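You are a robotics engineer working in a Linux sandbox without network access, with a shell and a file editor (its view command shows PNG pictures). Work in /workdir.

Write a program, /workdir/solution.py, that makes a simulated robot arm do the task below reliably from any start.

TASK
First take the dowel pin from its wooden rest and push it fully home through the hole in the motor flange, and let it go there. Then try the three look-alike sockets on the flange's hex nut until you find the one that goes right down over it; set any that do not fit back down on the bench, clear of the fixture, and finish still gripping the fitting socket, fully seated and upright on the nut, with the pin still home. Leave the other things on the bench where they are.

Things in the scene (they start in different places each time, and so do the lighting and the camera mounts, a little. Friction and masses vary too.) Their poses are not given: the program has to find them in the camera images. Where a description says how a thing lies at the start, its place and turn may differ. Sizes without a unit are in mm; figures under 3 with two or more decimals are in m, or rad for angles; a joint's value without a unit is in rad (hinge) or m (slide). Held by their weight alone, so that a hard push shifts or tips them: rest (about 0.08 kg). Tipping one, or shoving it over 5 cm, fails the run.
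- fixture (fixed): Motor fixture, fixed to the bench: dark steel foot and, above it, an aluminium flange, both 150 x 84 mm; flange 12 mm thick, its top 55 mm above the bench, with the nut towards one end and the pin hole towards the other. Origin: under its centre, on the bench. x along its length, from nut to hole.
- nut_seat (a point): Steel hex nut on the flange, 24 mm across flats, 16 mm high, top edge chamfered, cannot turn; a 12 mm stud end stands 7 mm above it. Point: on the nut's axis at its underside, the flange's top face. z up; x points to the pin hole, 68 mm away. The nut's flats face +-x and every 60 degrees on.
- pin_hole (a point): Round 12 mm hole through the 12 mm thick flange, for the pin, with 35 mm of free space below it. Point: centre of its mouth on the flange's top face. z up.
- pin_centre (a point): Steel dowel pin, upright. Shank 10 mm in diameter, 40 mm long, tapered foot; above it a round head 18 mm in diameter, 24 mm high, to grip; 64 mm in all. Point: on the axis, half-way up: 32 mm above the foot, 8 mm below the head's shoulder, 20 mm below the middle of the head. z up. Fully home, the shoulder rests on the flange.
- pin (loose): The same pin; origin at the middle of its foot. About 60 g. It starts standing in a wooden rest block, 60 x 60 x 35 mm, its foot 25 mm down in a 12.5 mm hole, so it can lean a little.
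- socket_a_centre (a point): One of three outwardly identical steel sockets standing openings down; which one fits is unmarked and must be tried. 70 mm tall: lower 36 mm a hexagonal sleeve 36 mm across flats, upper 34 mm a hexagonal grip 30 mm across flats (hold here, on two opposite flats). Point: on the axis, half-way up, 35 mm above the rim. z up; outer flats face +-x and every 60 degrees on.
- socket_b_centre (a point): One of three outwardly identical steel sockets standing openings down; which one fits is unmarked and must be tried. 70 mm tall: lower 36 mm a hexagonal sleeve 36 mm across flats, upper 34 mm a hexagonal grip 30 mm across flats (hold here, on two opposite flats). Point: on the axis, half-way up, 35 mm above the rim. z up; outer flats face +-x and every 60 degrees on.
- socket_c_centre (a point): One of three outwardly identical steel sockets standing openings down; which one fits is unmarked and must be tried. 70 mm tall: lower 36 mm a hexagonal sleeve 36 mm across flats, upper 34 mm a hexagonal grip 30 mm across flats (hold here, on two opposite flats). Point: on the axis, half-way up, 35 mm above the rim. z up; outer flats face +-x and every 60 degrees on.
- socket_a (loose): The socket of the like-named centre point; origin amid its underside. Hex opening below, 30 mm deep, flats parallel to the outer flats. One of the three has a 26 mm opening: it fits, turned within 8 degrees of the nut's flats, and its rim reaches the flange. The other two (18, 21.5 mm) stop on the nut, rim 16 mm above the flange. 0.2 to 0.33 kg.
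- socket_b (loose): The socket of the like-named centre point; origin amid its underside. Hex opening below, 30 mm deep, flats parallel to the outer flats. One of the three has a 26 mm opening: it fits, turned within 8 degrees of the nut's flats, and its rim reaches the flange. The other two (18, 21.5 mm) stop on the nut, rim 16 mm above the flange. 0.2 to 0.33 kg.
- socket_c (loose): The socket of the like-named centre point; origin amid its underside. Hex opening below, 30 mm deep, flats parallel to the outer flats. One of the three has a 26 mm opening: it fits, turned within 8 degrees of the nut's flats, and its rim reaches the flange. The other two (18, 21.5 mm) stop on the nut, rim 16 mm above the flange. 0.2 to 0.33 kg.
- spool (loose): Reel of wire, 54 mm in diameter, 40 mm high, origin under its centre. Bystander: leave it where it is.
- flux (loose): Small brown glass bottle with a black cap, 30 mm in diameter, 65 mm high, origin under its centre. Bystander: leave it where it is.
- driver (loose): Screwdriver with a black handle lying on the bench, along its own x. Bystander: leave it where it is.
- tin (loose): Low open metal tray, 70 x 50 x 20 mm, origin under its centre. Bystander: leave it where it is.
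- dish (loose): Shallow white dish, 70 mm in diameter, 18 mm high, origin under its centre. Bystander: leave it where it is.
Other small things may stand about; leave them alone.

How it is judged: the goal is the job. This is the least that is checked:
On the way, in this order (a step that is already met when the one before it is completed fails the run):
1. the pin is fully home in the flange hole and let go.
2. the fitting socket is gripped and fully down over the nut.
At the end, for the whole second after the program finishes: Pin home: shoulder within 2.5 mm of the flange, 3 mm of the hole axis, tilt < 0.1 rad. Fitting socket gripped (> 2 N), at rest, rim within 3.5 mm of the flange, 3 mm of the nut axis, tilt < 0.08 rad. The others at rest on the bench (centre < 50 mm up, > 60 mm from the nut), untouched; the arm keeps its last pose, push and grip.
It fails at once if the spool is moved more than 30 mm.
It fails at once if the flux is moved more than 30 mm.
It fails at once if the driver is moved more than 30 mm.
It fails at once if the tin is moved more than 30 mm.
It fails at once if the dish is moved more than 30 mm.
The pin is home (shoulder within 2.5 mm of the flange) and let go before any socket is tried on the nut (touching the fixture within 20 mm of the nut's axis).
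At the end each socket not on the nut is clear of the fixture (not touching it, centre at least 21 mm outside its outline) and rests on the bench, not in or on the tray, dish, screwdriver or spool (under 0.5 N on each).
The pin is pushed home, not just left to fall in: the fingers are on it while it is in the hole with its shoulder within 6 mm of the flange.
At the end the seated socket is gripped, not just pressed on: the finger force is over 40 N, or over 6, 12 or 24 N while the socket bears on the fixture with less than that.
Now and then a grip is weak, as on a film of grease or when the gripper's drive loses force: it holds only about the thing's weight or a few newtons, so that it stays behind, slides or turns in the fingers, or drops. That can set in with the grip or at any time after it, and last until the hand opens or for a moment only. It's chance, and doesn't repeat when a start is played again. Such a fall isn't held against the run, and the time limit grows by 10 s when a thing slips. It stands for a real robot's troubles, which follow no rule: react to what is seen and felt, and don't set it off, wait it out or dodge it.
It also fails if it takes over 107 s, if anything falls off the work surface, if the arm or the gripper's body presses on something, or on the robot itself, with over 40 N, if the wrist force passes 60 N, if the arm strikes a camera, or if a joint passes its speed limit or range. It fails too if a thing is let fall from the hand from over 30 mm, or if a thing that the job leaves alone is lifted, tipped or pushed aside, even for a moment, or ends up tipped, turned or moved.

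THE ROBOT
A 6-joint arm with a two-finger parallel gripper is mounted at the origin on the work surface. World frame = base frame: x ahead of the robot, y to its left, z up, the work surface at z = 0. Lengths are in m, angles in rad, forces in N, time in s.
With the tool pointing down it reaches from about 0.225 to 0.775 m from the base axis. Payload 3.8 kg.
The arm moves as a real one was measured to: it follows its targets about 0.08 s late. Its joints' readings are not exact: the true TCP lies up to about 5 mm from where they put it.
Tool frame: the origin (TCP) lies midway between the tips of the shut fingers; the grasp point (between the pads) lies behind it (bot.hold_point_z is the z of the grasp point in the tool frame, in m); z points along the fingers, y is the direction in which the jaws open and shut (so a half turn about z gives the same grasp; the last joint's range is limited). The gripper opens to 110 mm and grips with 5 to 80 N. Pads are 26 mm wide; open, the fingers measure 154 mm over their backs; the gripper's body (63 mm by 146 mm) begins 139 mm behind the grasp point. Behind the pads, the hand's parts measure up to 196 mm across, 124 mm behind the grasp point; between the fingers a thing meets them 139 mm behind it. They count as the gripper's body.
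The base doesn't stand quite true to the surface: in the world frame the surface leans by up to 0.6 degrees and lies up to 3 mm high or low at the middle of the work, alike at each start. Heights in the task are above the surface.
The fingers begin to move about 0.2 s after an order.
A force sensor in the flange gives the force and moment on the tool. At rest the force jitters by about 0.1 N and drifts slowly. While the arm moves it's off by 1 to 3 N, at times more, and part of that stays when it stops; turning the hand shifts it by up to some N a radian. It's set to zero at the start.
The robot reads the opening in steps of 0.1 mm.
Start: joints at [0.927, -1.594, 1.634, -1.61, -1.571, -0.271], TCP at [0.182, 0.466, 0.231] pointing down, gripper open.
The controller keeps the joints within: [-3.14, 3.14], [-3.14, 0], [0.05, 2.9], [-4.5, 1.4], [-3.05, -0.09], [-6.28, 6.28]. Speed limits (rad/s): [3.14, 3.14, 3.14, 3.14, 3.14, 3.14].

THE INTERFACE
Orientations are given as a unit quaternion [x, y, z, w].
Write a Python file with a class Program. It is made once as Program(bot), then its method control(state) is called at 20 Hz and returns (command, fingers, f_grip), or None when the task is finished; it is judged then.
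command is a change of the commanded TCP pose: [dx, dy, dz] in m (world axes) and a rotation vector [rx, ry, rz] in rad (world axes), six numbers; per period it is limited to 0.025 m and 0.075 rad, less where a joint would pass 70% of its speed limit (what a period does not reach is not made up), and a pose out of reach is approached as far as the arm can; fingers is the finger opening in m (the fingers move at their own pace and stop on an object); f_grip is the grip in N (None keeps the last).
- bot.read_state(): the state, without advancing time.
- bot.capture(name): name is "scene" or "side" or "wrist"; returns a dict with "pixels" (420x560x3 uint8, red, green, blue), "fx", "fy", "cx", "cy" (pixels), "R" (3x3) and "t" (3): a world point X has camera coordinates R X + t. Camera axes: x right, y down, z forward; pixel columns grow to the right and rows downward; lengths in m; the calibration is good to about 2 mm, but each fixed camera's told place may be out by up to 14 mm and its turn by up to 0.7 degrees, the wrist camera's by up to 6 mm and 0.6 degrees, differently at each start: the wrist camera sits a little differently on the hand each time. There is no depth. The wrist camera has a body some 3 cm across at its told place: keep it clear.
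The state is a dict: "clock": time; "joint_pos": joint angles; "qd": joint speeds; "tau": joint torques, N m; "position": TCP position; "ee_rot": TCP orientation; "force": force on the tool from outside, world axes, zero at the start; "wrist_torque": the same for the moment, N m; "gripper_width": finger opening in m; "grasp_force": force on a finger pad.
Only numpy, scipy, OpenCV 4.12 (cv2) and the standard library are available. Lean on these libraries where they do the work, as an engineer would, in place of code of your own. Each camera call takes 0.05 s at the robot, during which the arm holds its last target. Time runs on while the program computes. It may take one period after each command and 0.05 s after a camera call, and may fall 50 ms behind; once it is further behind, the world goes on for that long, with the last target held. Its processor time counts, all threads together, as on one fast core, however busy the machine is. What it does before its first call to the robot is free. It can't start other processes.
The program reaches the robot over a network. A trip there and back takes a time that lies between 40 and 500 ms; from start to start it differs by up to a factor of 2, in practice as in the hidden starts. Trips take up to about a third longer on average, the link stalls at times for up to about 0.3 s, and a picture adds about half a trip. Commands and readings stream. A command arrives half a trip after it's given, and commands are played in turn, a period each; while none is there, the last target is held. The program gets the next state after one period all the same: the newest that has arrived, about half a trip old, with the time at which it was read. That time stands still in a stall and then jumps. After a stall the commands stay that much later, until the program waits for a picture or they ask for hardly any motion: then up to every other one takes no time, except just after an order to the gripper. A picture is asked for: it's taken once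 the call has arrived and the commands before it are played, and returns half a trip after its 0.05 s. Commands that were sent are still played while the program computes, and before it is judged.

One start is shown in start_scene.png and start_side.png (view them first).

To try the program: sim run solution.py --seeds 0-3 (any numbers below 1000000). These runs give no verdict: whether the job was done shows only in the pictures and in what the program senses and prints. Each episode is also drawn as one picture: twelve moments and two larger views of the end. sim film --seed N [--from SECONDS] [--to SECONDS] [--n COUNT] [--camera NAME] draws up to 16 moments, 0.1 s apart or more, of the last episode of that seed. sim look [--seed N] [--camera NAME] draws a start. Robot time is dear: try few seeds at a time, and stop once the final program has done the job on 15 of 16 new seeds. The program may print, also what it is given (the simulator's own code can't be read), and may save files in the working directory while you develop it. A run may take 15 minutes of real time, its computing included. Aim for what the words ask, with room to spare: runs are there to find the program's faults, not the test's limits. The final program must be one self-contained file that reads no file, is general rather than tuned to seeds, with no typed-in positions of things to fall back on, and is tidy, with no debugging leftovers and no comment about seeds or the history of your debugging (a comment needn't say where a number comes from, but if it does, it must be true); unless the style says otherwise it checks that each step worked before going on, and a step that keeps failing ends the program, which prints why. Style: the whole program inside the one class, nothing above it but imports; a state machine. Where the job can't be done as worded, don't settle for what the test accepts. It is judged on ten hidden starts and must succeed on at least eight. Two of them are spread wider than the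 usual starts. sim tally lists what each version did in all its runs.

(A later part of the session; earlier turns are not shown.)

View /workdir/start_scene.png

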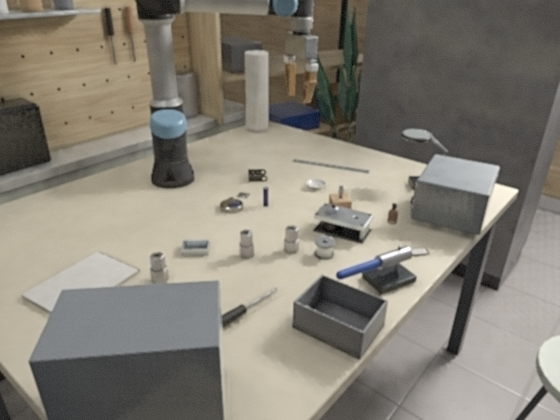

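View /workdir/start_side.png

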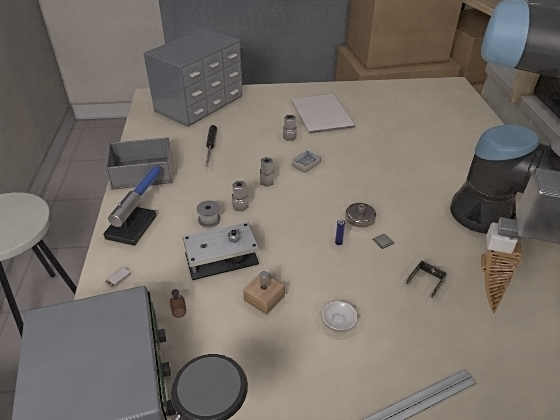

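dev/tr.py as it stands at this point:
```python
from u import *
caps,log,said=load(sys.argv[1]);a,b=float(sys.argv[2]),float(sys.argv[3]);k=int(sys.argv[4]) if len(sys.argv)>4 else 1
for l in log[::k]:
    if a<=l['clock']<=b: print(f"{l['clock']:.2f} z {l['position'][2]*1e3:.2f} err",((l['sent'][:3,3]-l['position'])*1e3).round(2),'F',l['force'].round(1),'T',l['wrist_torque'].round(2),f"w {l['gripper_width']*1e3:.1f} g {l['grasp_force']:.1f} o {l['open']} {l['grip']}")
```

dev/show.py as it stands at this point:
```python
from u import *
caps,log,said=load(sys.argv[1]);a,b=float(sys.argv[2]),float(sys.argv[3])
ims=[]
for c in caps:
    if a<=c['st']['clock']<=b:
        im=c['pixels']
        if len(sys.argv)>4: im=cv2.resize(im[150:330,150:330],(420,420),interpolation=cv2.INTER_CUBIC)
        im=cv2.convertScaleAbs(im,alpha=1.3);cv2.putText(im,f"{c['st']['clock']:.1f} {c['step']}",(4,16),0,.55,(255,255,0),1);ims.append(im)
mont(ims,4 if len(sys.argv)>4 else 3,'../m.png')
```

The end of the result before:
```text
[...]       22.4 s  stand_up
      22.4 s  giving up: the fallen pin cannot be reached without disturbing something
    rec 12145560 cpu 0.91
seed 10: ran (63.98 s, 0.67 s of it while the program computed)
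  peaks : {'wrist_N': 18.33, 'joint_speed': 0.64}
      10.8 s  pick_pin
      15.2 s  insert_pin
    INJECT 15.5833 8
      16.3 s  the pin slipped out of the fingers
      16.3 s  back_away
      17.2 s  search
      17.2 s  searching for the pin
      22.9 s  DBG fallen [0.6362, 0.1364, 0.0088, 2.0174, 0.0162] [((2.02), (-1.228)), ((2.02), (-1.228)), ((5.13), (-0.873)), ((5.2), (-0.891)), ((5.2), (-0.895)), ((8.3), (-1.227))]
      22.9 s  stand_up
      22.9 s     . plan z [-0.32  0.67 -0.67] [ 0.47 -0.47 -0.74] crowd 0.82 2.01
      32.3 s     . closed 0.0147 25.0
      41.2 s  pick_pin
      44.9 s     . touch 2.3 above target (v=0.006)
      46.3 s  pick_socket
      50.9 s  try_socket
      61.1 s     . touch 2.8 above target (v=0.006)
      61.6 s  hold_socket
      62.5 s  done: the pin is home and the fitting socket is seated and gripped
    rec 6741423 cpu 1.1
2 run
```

```bash
cd /workdir/dev; python3 tr.py 14564925 38.5 41 2; echo; python3 tr.py 14564925 54 66 4; echo;  python3 tr.py 2577897 30.5 32.2 1; python3 show.py 12145560 18 30
```

View /workdir/m.png

```bash
cd /workdir; sim film --seed 10 --from 25 --to 41 --n 12 --camera side
```

```text
38.75 z 63.29 err [ 0.13 -0.11 -3.19] F [ 2.2 -0.7 -2.7] T [ 0.01 -0.01 -0.03] w 28.4 g 20.0 o 0.0 20.0
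38.85 z 63.29 err [ 0.13 -0.09 -8.16] F [ 1.9 -0.8 -2.5] T [-0.01 -0.   -0.03] w 28.4 g 20.0 o 0.0 20.0
38.96 z 62.70 err [  0.11  -0.04 -13.37] F [ 2.5 -0.8 -1.8] T [-0.01 -0.   -0.04] w 28.4 g 20.0 o 0.0 20.0
39.05 z 60.15 err [  0.09  -0.01 -16.34] F [ 1.7 -0.4 -1.6] T [ 0.01 -0.02 -0.04] w 28.4 g 20.0 o 0.0 20.0
39.15 z 56.46 err [  0.12  -0.04 -16.77] F [ 1.8 -0.1 -1.7] T [-0.   -0.03 -0.04] w 28.4 g 20.0 o 0.0 20.0
39.26 z 50.68 err [  0.1   -0.04 -12.6 ] F [ 1.9 -0.7 -2.6] T [-0.   -0.02 -0.03] w 28.4 g 20.0 o 0.0 20.0
39.35 z 45.49 err [ 0.12 -0.08 -7.4 ] F [ 1.6 -0.7 -2.4] T [ 0.   -0.03 -0.04] w 28.4 g 20.0 o 0.0 20.0
39.45 z 40.87 err [ 0.11 -0.09 -2.76] F [ 2.2 -0.9 -2.9] T [ 0.   -0.03 -0.04] w 28.4 g 20.0 o 0.0 20.0
39.56 z 38.15 err [ 0.21 -0.19 -0.42] F [ 1.7 -0.8 -3.3] T [-0.01 -0.   -0.03] w 28.4 g 20.0 o 0.0 20.0
39.65 z 37.83 err [ 0.17 -0.16 -0.84] F [ 1.4 -0.8 -2.9] T [ 0.   -0.02 -0.04] w 28.4 g 20.0 o 0.0 20.0
39.73 z 37.86 err [ 0.15 -0.14 -1.62] F [ 1.6 -0.6 -2.6] T [ 0.01  0.01 -0.03] w 28.4 g 20.0 o 0.0 20.0
39.80 z 37.85 err [ 0.16 -0.14 -2.37] F [ 1.5 -0.8 -2.7] T [ 0.01 -0.03 -0.03] w 28.4 g 20.0 o 0.0 20.0
39.80 z 37.85 err [ 0.16 -0.14 -3.12] F [ 1.5 -0.8 -2.7] T [ 0.01 -0.03 -0.03] w 28.4 g 20.0 o 0.0 20.0
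40.06 z 36.43 err [ 0.18 -0.17 -2.44] F [ 2.1 -0.8 -2.7] T [ 0.02 -0.   -0.04] w 28.4 g 20.0 o 0.0 20.0
40.14 z 36.21 err [ 0.14 -0.13 -2.6 ] F [ 1.9 -0.8 -2.4] T [ 0.   -0.03 -0.05] w 28.4 g 20.0 o 0.0 20.0
40.25 z 35.46 err [ 0.15 -0.14 -1.85] F [ 2.  -0.8 -2.2] T [ 0.02 -0.01 -0.03] w 28.4 g 20.0 o 0.0 20.0
40.36 z 34.76 err [ 0.07 -0.08 -0.  ] F [1.3 0.1 3. ] T [ 0.24  0.22 -0.04] w 28.4 g 20.0 o 0.0 20.0
40.45 z 34.30 err [-0.04  0.08  0.46] F [ 0.9 -0.2  3.1] T [ 0.14  0.32 -0.04] w 28.4 g 20.0 o 0.0 20.0
40.55 z 33.82 err [-0.03  0.11  0.95] F [ 1.2 -0.3  3.2] T [ 0.09  0.29 -0.01] w 28.4 g 20.0 o 0.0 20.0
40.63 z 34.04 err [ 0.08 -0.03  0.73] F [ 1.8 -0.5 -2.8] T [ 0.04  0.03 -0.04] w 28.4 g 20.0 o 0.046 20.0
40.74 z 34.55 err [ 0.11 -0.12  0.22] F [ 2.  -0.6 -2.9] T [ 0.   -0.02 -0.04] w 28.4 g 20.0 o 0.046 20.0
40.85 z 34.55 err [ 0.15 -0.15  0.21] F [ 2.  -0.7 -2.8] T [ 0.01 -0.03 -0.05] w 28.4 g 20.0 o 0.046 20.0
40.95 z 34.55 err [ 0.16 -0.17  0.22] F [ 2.1 -0.6 -2.8] T [ 0.01 -0.03 -0.03] w 28.4 g 20.0 o 0.046 20.0

54.15 z 141.90 err [  0.19  -0.06 -14.53] F [ 4.5 -1.1 -2.7] T [-0.   -0.01 -0.07] w 28.3 g 20.0 o 0.0 20.0
54.33 z 135.62 err [  0.14  -0.04 -16.34] F [ 4.5 -1.1 -2.8] T [ 0.02  0.   -0.09] w 28.3 g 20.0 o 0.0 20.0
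54.55 z 122.47 err [ 0.2  -0.06 -3.16] F [ 4.1 -1.1 -4. ] T [ 0.01 -0.01 -0.1 ] w 28.3 g 20.0 o 0.0 20.0
54.74 z 118.99 err [ 0.22 -0.05 -3.43] F [ 4.4 -0.8 -2.9] T [ 0.02 -0.01 -0.08] w 28.3 g 20.0 o 0.0 20.0
54.95 z 118.48 err [ 0.13 -0.01 -7.92] F [ 4.3 -0.8 -2.5] T [ 0.   -0.03 -0.08] w 28.3 g 20.0 o 0.0 20.0
55.14 z 113.89 err [ 0.19 -0.04 -4.56] F [ 4.9 -1.5 -2.6] T [-0.   -0.01 -0.09] w 28.3 g 20.0 o 0.0 20.0
55.35 z 109.23 err [ 0.27 -0.07  0.1 ] F [ 4.4 -0.5 -3. ] T [ 0.03  0.02 -0.07] w 28.3 g 20.0 o 0.0 20.0
55.55 z 109.05 err [ 0.21 -0.06  0.28] F [ 4.4 -0.9 -2.8] T [ 0.01 -0.02 -0.08] w 28.3 g 20.0 o 0.0 20.0
55.75 z 109.07 err [ 0.22 -0.06  0.26] F [ 4.5 -0.9 -2.6] T [ 0.02 -0.01 -0.07] w 28.3 g 20.0 o 0.0 20.0
55.95 z 109.06 err [ 0.22 -0.06  0.27] F [ 4.3 -0.8 -2.6] T [ 0.   -0.01 -0.07] w 28.3 g 20.0 o 0.0 20.0
56.16 z 109.06 err [ 0.22 -0.06  0.27] F [ 4.4 -0.5 -2.5] T [ 0.01 -0.02 -0.09] w 28.3 g 20.0 o 0.0 20.0
56.34 z 109.06 err [ 0.22 -0.06  0.27] F [ 4.4 -1.  -2.7] T [ 0.   -0.01 -0.09] w 28.3 g 20.0 o 0.0 20.0
56.38 z 109.06 err [ 0.22 -0.07  0.27] F [ 4.2 -0.7 -2.6] T [ 0.03 -0.01 -0.06] w 28.3 g 20.0 o 0.0 20.0
56.75 z 109.06 err [ 0.22 -0.07  0.27] F [ 4.6 -0.9 -2.6] T [ 0.02 -0.02 -0.1 ] w 28.3 g 20.0 o 0.0 20.0
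56.94 z 109.06 err [ 0.22 -0.06  0.27] F [ 4.4 -0.7 -2.6] T [ 0.01 -0.02 -0.07] w 28.3 g 20.0 o 0.0 20.0
57.15 z 109.06 err [ 0.22 -0.07  0.27] F [ 4.3 -0.8 -2.8] T [ 0.01 -0.02 -0.07] w 28.3 g 20.0 o 0.0 20.0
57.35 z 109.06 err [ 0.22 -0.07 -0.11] F [ 4.3 -0.8 -2.6] T [ 0.02 -0.01 -0.07] w 28.3 g 20.0 o 0.0 20.0
57.55 z 109.06 err [ 0.23 -0.05 -1.61] F [ 4.3 -0.8 -2.7] T [ 0.02 -0.02 -0.08] w 28.3 g 20.0 o 0.0 20.0
57.74 z 108.27 err [ 0.21 -0.05 -2.31] F [ 4.5 -0.7 -2.4] T [ 0.03 -0.02 -0.08] w 28.3 g 20.0 o 0.0 20.0
57.94 z 106.77 err [ 0.2  -0.05 -2.31] F [ 4.1 -1.4 -3.2] T [ 0.01  0.   -0.08] w 28.3 g 20.0 o 0.0 20.0
58.16 z 105.14 err [ 0.21 -0.05 -1.8 ] F [ 4.6 -1.4 -2.4] T [ 0.02 -0.   -0.09] w 28.3 g 20.0 o 0.0 20.0
58.34 z 103.77 err [ 0.2  -0.06 -0.43] F [ 4.7 -1.4 -2.9] T [ 0.02 -0.   -0.08] w 28.3 g 20.0 o 0.0 20.0
58.55 z 103.07 err [ 0.21 -0.06  0.27] F [ 4.4 -1.1 -2.8] T [ 0.02 -0.02 -0.07] w 28.3 g 20.0 o 0.0 20.0
58.74 z 103.08 err [ 0.21 -0.07  0.26] F [ 4.3 -0.9 -2.8] T [ 0.02 -0.02 -0.08] w 28.3 g 20.0 o 0.0 20.0
58.95 z 103.08 err [ 0.21 -0.06  0.26] F [ 4.5 -1.  -2.8] T [ 0.02 -0.02 -0.08] w 28.3 g 20.0 o 0.0 20.0
59.15 z 103.07 err [ 0.22 -0.07  0.27] F [ 4.3 -1.  -2.7] T [ 0.   -0.   -0.07] w 28.3 g 20.0 o 0.0 20.0
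59.36 z 103.08 err [ 0.22 -0.07  0.26] F [ 4.5 -1.1 -2.9] T [ 0.01 -0.01 -0.08] w 28.3 g 20.0 o 0.0 20.0
59.55 z 103.08 err [ 0.21 -0.06  0.26] F [ 4.3 -0.9 -2.9] T [ 0.01 -0.01 -0.07] w 28.3 g 20.0 o 0.0 20.0
59.76 z 103.07 err [ 0.22 -0.07  0.27] F [ 4.3 -1.  -3. ] T [ 0.02 -0.01 -0.06] w 28.3 g 20.0 o 0.0 20.0
59.96 z 103.08 err [ 0.22 -0.07  0.26] F [ 4.3 -0.8 -2.9] T [ 0.01 -0.01 -0.09] w 28.3 g 20.0 o 0.0 20.0
60.16 z 103.08 err [ 0.22 -0.06  0.26] F [ 4.4 -1.1 -2.7] T [ 0.01 -0.01 -0.09] w 28.3 g 20.0 o 0.0 20.0
60.34 z 103.08 err [ 0.22 -0.07  0.26] F [ 4.3 -1.  -2.8] T [ 0.02 -0.01 -0.08] w 28.3 g 20.0 o 0.0 20.0
60.54 z 103.08 err [ 0.22 -0.06  0.26] F [ 4.3 -1.1 -2.7] T [-0.    0.   -0.08] w 28.3 g 20.0 o 0.0 20.0
60.76 z 103.07 err [ 0.22 -0.07  0.27] F [ 4.3 -1.  -2.5] T [ 0.01 -0.02 -0.07] w 28.3 g 20.0 o 0.0 20.0
60.94 z 103.08 err [ 0.22 -0.06  0.26] F [ 4.4 -0.8 -2.7] T [ 0.02 -0.02 -0.1 ] w 28.3 g 20.0 o 0.0 20.0
61.15 z 103.08 err [ 0.22 -0.06  0.26] F [ 4.3 -1.1 -2.7] T [-0.01 -0.04 -0.07] w 28.3 g 20.0 o 0.0 20.0
61.71 z 103.07 err [ 0.23 -0.05 -2.58] F [ 4.3 -1.  -3. ] T [ 0.   -0.02 -0.06] w 28.3 g 20.0 o 0.0 20.0
61.90 z 102.45 err [ 0.17 -0.03 -5.76] F [ 4.1 -1.3 -2.6] T [ 0.04 -0.01 -0.08] w 28.3 g 20.0 o 0.0 20.0
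62.10 z 99.15 err [ 0.2  -0.04 -5.3 ] F [ 4.3 -1.3 -3.2] T [ 0.02 -0.01 -0.07] w 28.3 g 20.0 o 0.0 20.0
62.29 z 95.67 err [ 0.19 -0.05 -1.81] F [ 4.8 -0.5 -3. ] T [ 0.01  0.   -0.1 ] w 28.3 g 20.0 o 0.0 20.0
62.51 z 93.57 err [ 0.23 -0.06  0.28] F [ 4.4 -1.1 -3. ] T [ 0.02 -0.01 -0.08] w 28.3 g 20.0 o 0.0 20.0
62.70 z 93.59 err [ 0.22 -0.06  0.27] F [ 4.6 -0.9 -2.8] T [ 0.01 -0.01 -0.07] w 28.3 g 20.0 o 0.0 20.0
62.89 z 93.59 err [ 0.22 -0.07  0.27] F [ 4.7 -0.8 -3. ] T [ 0.02  0.   -0.07] w 28.3 g 20.0 o 0.0 20.0
63.11 z 93.60 err [ 0.23 -0.07  0.26] F [ 4.7 -0.8 -2.9] T [ 0.01 -0.02 -0.08] w 28.3 g 20.0 o 0.0 20.0
63.31 z 93.60 err [ 0.22 -0.07  0.26] F [ 4.5 -1.  -3. ] T [ 0.01 -0.01 -0.07] w 28.3 g 20.0 o 0.0 20.0
63.51 z 93.60 err [ 0.22 -0.07  0.26] F [ 5.  -1.1 -2.9] T [ 0.01 -0.02 -0.09] w 28.3 g 20.0 o 0.0 20.0
63.69 z 93.59 err [ 0.23 -0.07  0.27] F [ 4.7 -0.9 -2.9] T [ 0.01 -0.02 -0.09] w 28.3 g 20.0 o 0.0 20.0
63.91 z 93.60 err [ 0.22 -0.07  0.26] F [ 4.7 -1.  -3.1] T [ 0.01 -0.02 -0.08] w 28.3 g 20.0 o 0.0 20.0
64.12 z 93.60 err [ 0.22 -0.07  0.26] F [ 4.7 -0.8 -2.9] T [ 0.01 -0.01 -0.08] w 28.3 g 20.0 o 0.0 20.0
64.31 z 93.60 err [ 0.22 -0.07  0.26] F [ 4.6 -0.9 -3.1] T [ 0.02 -0.01 -0.09] w 28.3 g 20.0 o 0.0 20.0
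64.50 z 93.60 err [ 0.23 -0.07  0.26] F [ 4.6 -1.3 -2.8] T [ 0.01 -0.02 -0.09] w 28.3 g 20.0 o 0.0 20.0
64.72 z 93.60 err [ 0.23 -0.06 -0.6 ] F [ 4.7 -0.9 -3. ] T [ 0.02 -0.02 -0.08] w 28.3 g 20.0 o 0.0 20.0
64.90 z 93.53 err [ 0.21 -0.05 -1.67] F [ 4.7 -0.9 -2.7] T [ 0.02 -0.02 -0.08] w 28.3 g 20.0 o 0.0 20.0
65.12 z 92.37 err [ 0.22 -0.05 -1.65] F [ 4.7 -0.7 -2.9] T [ 0.01  0.   -0.07] w 28.3 g 20.0 o 0.0 20.0
65.31 z 91.95 err [-0.02  0.01 -0.  ] F [ 3.2 -0.7  4.6] T [ 0.13  0.46 -0.07] w 28.3 g 20.0 o 0.0 20.0
65.52 z 91.55 err [-0.52  0.14  0.4 ] F [ 0.9  0.1 16.2] T [ 0.3   1.22 -0.08] w 28.3 g 20.0 o 0.0 20.0
65.70 z 92.02 err [-0.52  0.13 -0.07] F [ 5.4 -1.2  0.7] T [-0.06 -0.28 -0.08] w 28.3 g 20.0 o 0.0 20.0

30.50 z 109.72 err [0.18 0.01 0.22] F [-0.1  0.4 -2.2] T [0.04 0.01 0.  ] w 28.3 g 20.0 o 0.0 20.0
30.56 z 109.72 err [0.18 0.01 0.22] F [ 0.1  0.3 -2.2] T [ 0.03 -0.02 -0.01] w 28.3 g 20.0 o 0.0 20.0
30.61 z 109.72 err [0.18 0.   0.22] F [-0.1  0.5 -2.2] T [ 0.03 -0.01  0.01] w 28.3 g 20.0 o 0.0 20.0
30.66 z 109.73 err [ 0.18 -0.    0.22] F [-0.   0.5 -2.4] T [ 0.02 -0.    0.  ] w 28.3 g 20.0 o 0.0 20.0
30.71 z 109.72 err [0.18 0.01 0.22] F [ 0.   0.2 -2.1] T [ 0.04 -0.03  0.  ] w 28.3 g 20.0 o 0.0 20.0
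30.76 z 109.72 err [0.18 0.   0.22] F [-0.1  0.4 -2.3] T [ 0.05  0.   -0.  ] w 28.3 g 20.0 o 0.0 20.0
30.79 z 109.73 err [0.18 0.   0.22] F [-0.   0.4 -2.1] T [ 0.03  0.   -0.01] w 28.3 g 20.0 o 0.0 20.0
30.86 z 109.73 err [ 0.18 -0.    0.22] F [ 0.1  0.5 -2.2] T [0.02 0.01 0.01] w 28.3 g 20.0 o 0.0 20.0
30.91 z 109.72 err [0.18 0.01 0.22] F [ 0.1  0.7 -2.4] T [ 0.04 -0.02 -0.  ] w 28.3 g 20.0 o 0.0 20.0
30.96 z 109.73 err [ 0.18  0.01 -0.16] F [-0.1  0.4 -2.2] T [ 0.03 -0.03 -0.  ] w 28.3 g 20.0 o 0.0 20.0
31.01 z 109.73 err [ 0.18  0.01 -0.53] F [-0.   0.6 -2.3] T [ 0.03  0.01 -0.01] w 28.3 g 20.0 o 0.0 20.0
31.06 z 109.72 err [ 0.18  0.01 -0.9 ] F [-0.   0.7 -2.3] T [ 0.03 -0.01  0.01] w 28.3 g 20.0 o 0.0 20.0
31.11 z 109.73 err [ 0.18  0.01 -1.28] F [ 0.1  0.5 -2.3] T [ 0.04 -0.01 -0.01] w 28.3 g 20.0 o 0.0 20.0
31.15 z 109.70 err [ 0.17  0.01 -1.63] F [ 0.   0.6 -2. ] T [ 0.02  0.   -0.  ] w 28.3 g 20.0 o 0.0 20.0
31.21 z 109.47 err [ 0.15  0.   -1.78] F [ 0.   0.6 -2.1] T [0.03 0.   0.01] w 28.3 g 20.0 o 0.0 20.0
31.26 z 109.12 err [ 0.16  0.01 -1.8 ] F [ 0.1  0.2 -2. ] T [ 0.01  0.   -0.01] w 28.3 g 20.0 o 0.0 20.0
31.31 z 108.77 err [ 0.13  0.02 -1.82] F [ 0.2  0.1 -1.7] T [-0.04 -0.13 -0.01] w 28.3 g 20.0 o 0.0 20.0
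31.36 z 108.43 err [ 0.07  0.04 -1.86] F [ 0.7  0.  -1.3] T [-0.06 -0.21 -0.02] w 28.3 g 20.0 o 0.0 20.0
31.40 z 108.15 err [ 0.03  0.05 -1.96] F [ 0.8 -0.1 -1.4] T [-0.08 -0.33 -0.  ] w 28.3 g 20.0 o 0.0 20.0
31.46 z 107.78 err [-0.05  0.06 -1.96] F [ 0.8 -0.2 -0.1] T [-0.14 -0.43 -0.01] w 28.3 g 20.0 o 0.0 20.0
31.51 z 107.50 err [-0.14  0.06 -2.05] F [ 0.3 -0.2  2.5] T [-0.08 -0.22  0.  ] w 28.3 g 20.0 o 0.0 20.0
31.56 z 107.28 err [-0.25  0.04 -0.  ] F [-0.3 -0.3  5. ] T [-0.08 -0.09  0.01] w 28.3 g 20.0 o 0.0 20.0
31.61 z 107.10 err [-0.38  0.02  0.18] F [-0.2 -0.1  7.5] T [-0.03  0.04 -0.  ] w 28.3 g 20.0 o 0.0 20.0
31.66 z 106.92 err [-0.51 -0.01  0.36] F [-0.9 -0.1 10.5] T [-0.01  0.19  0.01] w 28.3 g 20.0 o 0.0 20.0
31.71 z 106.76 err [-0.65 -0.03  0.52] F [-1.1  0.2 13.2] T [0.01 0.36 0.01] w 28.3 g 20.0 o 0.0 20.0
31.76 z 106.79 err [-0.64 -0.04  0.49] F [-0.2  0.2 10.1] T [-0.04  0.11  0.01] w 28.3 g 20.0 o 0.0 20.0
31.81 z 107.24 err [-0.4   0.01  0.03] F [0.  0.  2.2] T [-0.12 -0.15 -0.  ] w 28.3 g 20.0 o 0.0 20.0
31.85 z 107.42 err [-0.27  0.04 -0.14] F [ 0.8 -0.3  1.1] T [-0.13 -0.27  0.  ] w 28.3 g 20.0 o 0.0 20.0
31.91 z 107.46 err [-0.23  0.06 -0.18] F [ 0.8 -0.5  0.9] T [-0.16 -0.35  0.01] w 28.3 g 20.0 o 0.0 20.0
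31.96 z 107.45 err [-0.23  0.06 -0.17] F [ 1.  -0.3  1.3] T [-0.14 -0.38 -0.  ] w 28.3 g 20.0 o 0.0 20.0
31.99 z 107.45 err [-0.23  0.07  0.66] F [ 1.1 -0.6  1.3] T [-0.14 -0.36 -0.01] w 28.3 g 20.0 o 0.0 20.0
```

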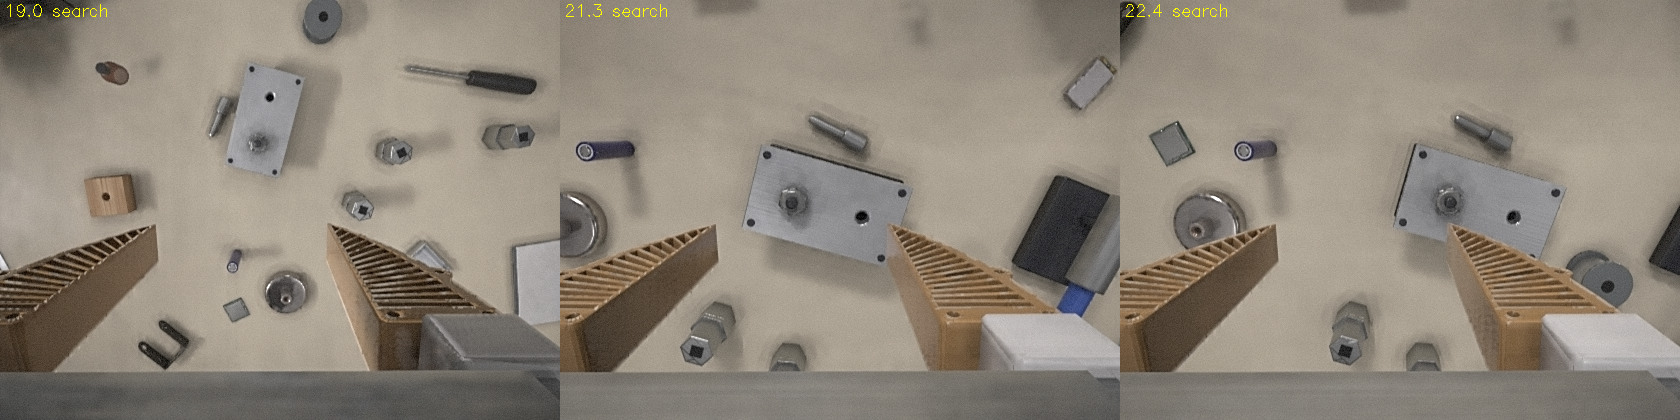

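```text
picture: /workdir/pics/part_1_10.png
```

View /workdir/pics/part_1_10.png

```bash
cd /workdir/dev; python3 tr.py 6741423 22.5 41 8
```

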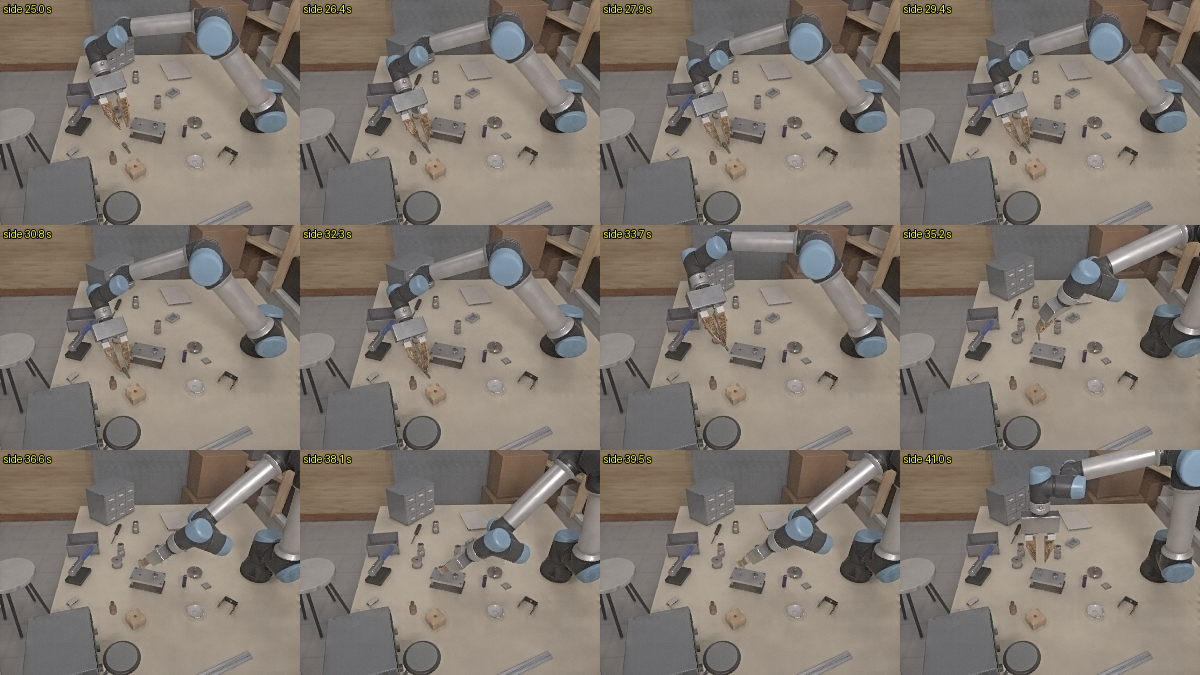

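```text
23.55 z 165.71 err [27.58 14.92 -2.33] F [-0.6 -0.9  0.4] T [0.08 0.13 0.03] w 110.0 g 0.0 o 0.03 25.0
23.97 z 162.25 err [46.1  25.22 -3.64] F [2.  0.1 0.5] T [-0.6  -0.73 -0.12] w 30.9 g 0.0 o 0.03 25.0
24.37 z 157.66 err [17.28  9.66 -1.71] F [ 0.  -1.5 -0.1] T [-1.6  -0.83 -0.04] w 30.0 g 0.0 o 0.03 25.0
24.76 z 149.58 err [ -0.12   0.15 -51.49] F [-0.1 -0.8  2.3] T [-1.57 -0.77  0.02] w 30.0 g 0.0 o 0.03 25.0
25.17 z 80.69 err [ -0.17   0.11 -40.68] F [-1.1 -0.7  0.4] T [-1.75 -0.87  0.02] w 30.0 g 0.0 o 0.03 25.0
25.57 z 38.92 err [ 0.1  -0.02 -0.89] F [-0.1 -0.6  0.1] T [-1.76 -0.85  0.02] w 30.0 g 0.0 o 0.03 25.0
25.97 z 36.31 err [-0.02  0.01 -6.01] F [-0.2 -0.6  0.6] T [-1.73 -0.85  0.  ] w 30.0 g 0.0 o 0.03 25.0
26.27 z 30.49 err [-0.01  0.01 -7.93] F [-0.4 -1.1  0.6] T [-1.72 -0.84  0.02] w 30.0 g 0.0 o 0.03 25.0
26.76 z 22.93 err [-0.02  0.02 -7.13] F [-0.6 -1.   0.3] T [-1.72 -0.87  0.01] w 30.0 g 0.0 o 0.03 25.0
27.16 z 15.18 err [-0.01  0.01 -6.15] F [-0.3 -1.   1.2] T [-1.72 -0.86 -0.  ] w 30.0 g 0.0 o 0.03 25.0
27.56 z 9.16 err [-0.18 -0.07 -0.12] F [ 1.5 -0.   1.6] T [-1.48 -1.   -0.32] w 30.0 g 0.9 o 0.03 25.0
27.94 z 9.18 err [-0.2  -0.06 -0.14] F [ 1.3 -0.1  1.6] T [-1.48 -1.01 -0.31] w 30.0 g 0.9 o 0.03 25.0
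28.36 z 9.18 err [-0.2  -0.06 -0.15] F [ 1.3 -0.4  1.6] T [-1.47 -1.01 -0.32] w 30.0 g 0.9 o 0.03 25.0
28.76 z 9.17 err [-0.2  -0.06 -0.14] F [ 1.3 -0.3  1.7] T [-1.49 -1.01 -0.32] w 30.0 g 0.9 o 0.03 25.0
29.15 z 9.18 err [-0.2  -0.07 -0.14] F [ 1.3 -0.1  1.7] T [-1.48 -0.99 -0.31] w 30.0 g 0.9 o 0.03 25.0
29.56 z 9.18 err [-0.2  -0.06 -0.14] F [ 1.5 -0.1  1.6] T [-1.46 -0.99 -0.31] w 30.0 g 0.9 o 0.03 25.0
29.95 z 9.17 err [-0.2  -0.07 -0.14] F [1.2 0.2 1.7] T [-1.48 -1.01 -0.33] w 30.0 g 0.9 o 0.03 25.0
30.37 z 9.18 err [-0.2  -0.06 -0.15] F [1.4 0.2 1.7] T [-1.49 -1.   -0.31] w 30.0 g 0.9 o 0.03 25.0
30.75 z 9.17 err [-0.2  -0.06 -0.14] F [ 1.5 -0.3  1.5] T [-1.48 -0.99 -0.32] w 30.0 g 0.9 o 0.03 25.0
31.15 z 9.17 err [-0.19 -0.06 -0.14] F [ 1.3 -0.3  1.7] T [-1.48 -1.   -0.32] w 30.0 g 0.9 o 0.03 25.0
31.56 z 9.17 err [-0.2  -0.07 -0.14] F [1.1 0.  1.6] T [-1.48 -1.02 -0.31] w 30.0 g 0.9 o 0.03 25.0
31.96 z 9.18 err [-0.2  -0.06 -0.14] F [ 1.3 -0.2  1.7] T [-1.49 -1.   -0.3 ] w 30.0 g 0.9 o 0.0 25.0
32.34 z 9.08 err [-0.02 -0.01  3.64] F [-0.4 -0.7  1.1] T [-1.64 -0.77  0.01] w 14.7 g 25.0 o 0.0 25.0
32.68 z 13.61 err [ 0.23 -0.14 63.83] F [-0.6 -0.6 -1.6] T [-1.99 -1.03  0.01] w 14.7 g 25.0 o 0.0 25.0
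33.16 z 75.25 err [ 0.12 -0.14 78.26] F [-1.7 -1.1 -0.5] T [-1.85 -0.96  0.02] w 14.7 g 25.0 o 0.0 25.0
33.57 z 152.95 err [-2.32 -2.79 14.3 ] F [ 0.2 -0.9 -0.4] T [-1.77 -0.88  0.02] w 14.7 g 25.0 o 0.0 25.0
33.97 z 166.74 err [-15.57 -17.93   0.38] F [-0.  -1.1 -0.6] T [-1.8  -0.91 -0.01] w 14.7 g 25.0 o 0.0 25.0
34.35 z 166.78 err [-23.86 -27.57  -0.31] F [ 0.2 -1.3 -0.8] T [-1.13 -0.57  0.02] w 14.7 g 25.0 o 0.0 25.0
34.76 z 166.22 err [-21.88 -25.74  -0.64] F [ 1.4 -1.9 -0.1] T [0.   0.24 0.07] w 14.7 g 25.0 o 0.0 25.0
35.15 z 165.34 err [-11.44 -14.07  -0.2 ] F [ 0.6 -3.1 -0. ] T [0.94 1.05 0.12] w 14.7 g 25.0 o 0.0 25.0
35.56 z 164.67 err [  0.13  -0.78 -27.97] F [ 2.  -3.1  0.1] T [1.38 1.47 0.1 ] w 14.7 g 25.0 o 0.0 25.0
35.96 z 137.83 err [ -0.09  -0.02 -23.61] F [ 1.7 -3.9  0.5] T [1.34 1.39 0.15] w 14.7 g 25.0 o 0.0 25.0
36.36 z 114.05 err [ 0.06 -0.01 -3.42] F [ 1.3 -3.9  0.8] T [1.35 1.39 0.16] w 14.7 g 25.0 o 0.0 25.0
36.77 z 108.31 err [ 0.02 -0.02 -7.44] F [ 2.1 -3.9  1.1] T [1.35 1.4  0.15] w 14.7 g 25.0 o 0.0 25.0
37.17 z 98.57 err [ 0.03 -0.   -7.45] F [ 1.3 -3.5  1. ] T [1.35 1.4  0.15] w 14.7 g 25.0 o 0.0 25.0
37.56 z 89.02 err [ 0.03 -0.   -7.65] F [ 1.7 -3.8  0.9] T [1.35 1.4  0.15] w 14.7 g 25.0 o 0.0 25.0
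37.94 z 79.69 err [ 0.03 -0.01 -8.06] F [ 2.  -3.3  0.3] T [1.34 1.38 0.14] w 14.7 g 25.0 o 0.0 25.0
38.36 z 70.36 err [ 0.11 -0.    0.08] F [ 1.4 -3.3  0.3] T [1.35 1.41 0.14] w 14.7 g 25.0 o 0.036 25.0
38.76 z 70.34 err [ 0.06 -0.02  0.1 ] F [ 1.3 -3.6  0.4] T [1.33 1.39 0.17] w 15.2 g 13.3 o 0.036 25.0
39.17 z 70.69 err [ 0.08 -0.07 42.35] F [ 0.9 -3.5  0.5] T [1.31 1.35 0.14] w 36.0 g 0.0 o 0.036 25.0
39.57 z 129.69 err [-0.   -0.11 14.76] F [ 1.8 -4.1  1.1] T [1.18 1.19 0.17] w 36.0 g 0.0 o 0.036 25.0
39.97 z 142.92 err [ 0.57 -0.7  -5.89] F [ 0.6 -3.3  0. ] T [1.24 1.16 0.16] w 36.0 g 0.0 o 0.036 25.0
40.36 z 134.96 err [ 0.17 -0.46 -6.62] F [ 0.7 -2.   0.8] T [0.87 0.5  0.1 ] w 36.0 g 0.0 o 0.036 25.0
40.77 z 126.97 err [-0.07  0.45 -1.25] F [-0.5 -1.5  0.7] T [0.13 0.01 0.03] w 36.0 g 0.0 o 0.036 25.0
```

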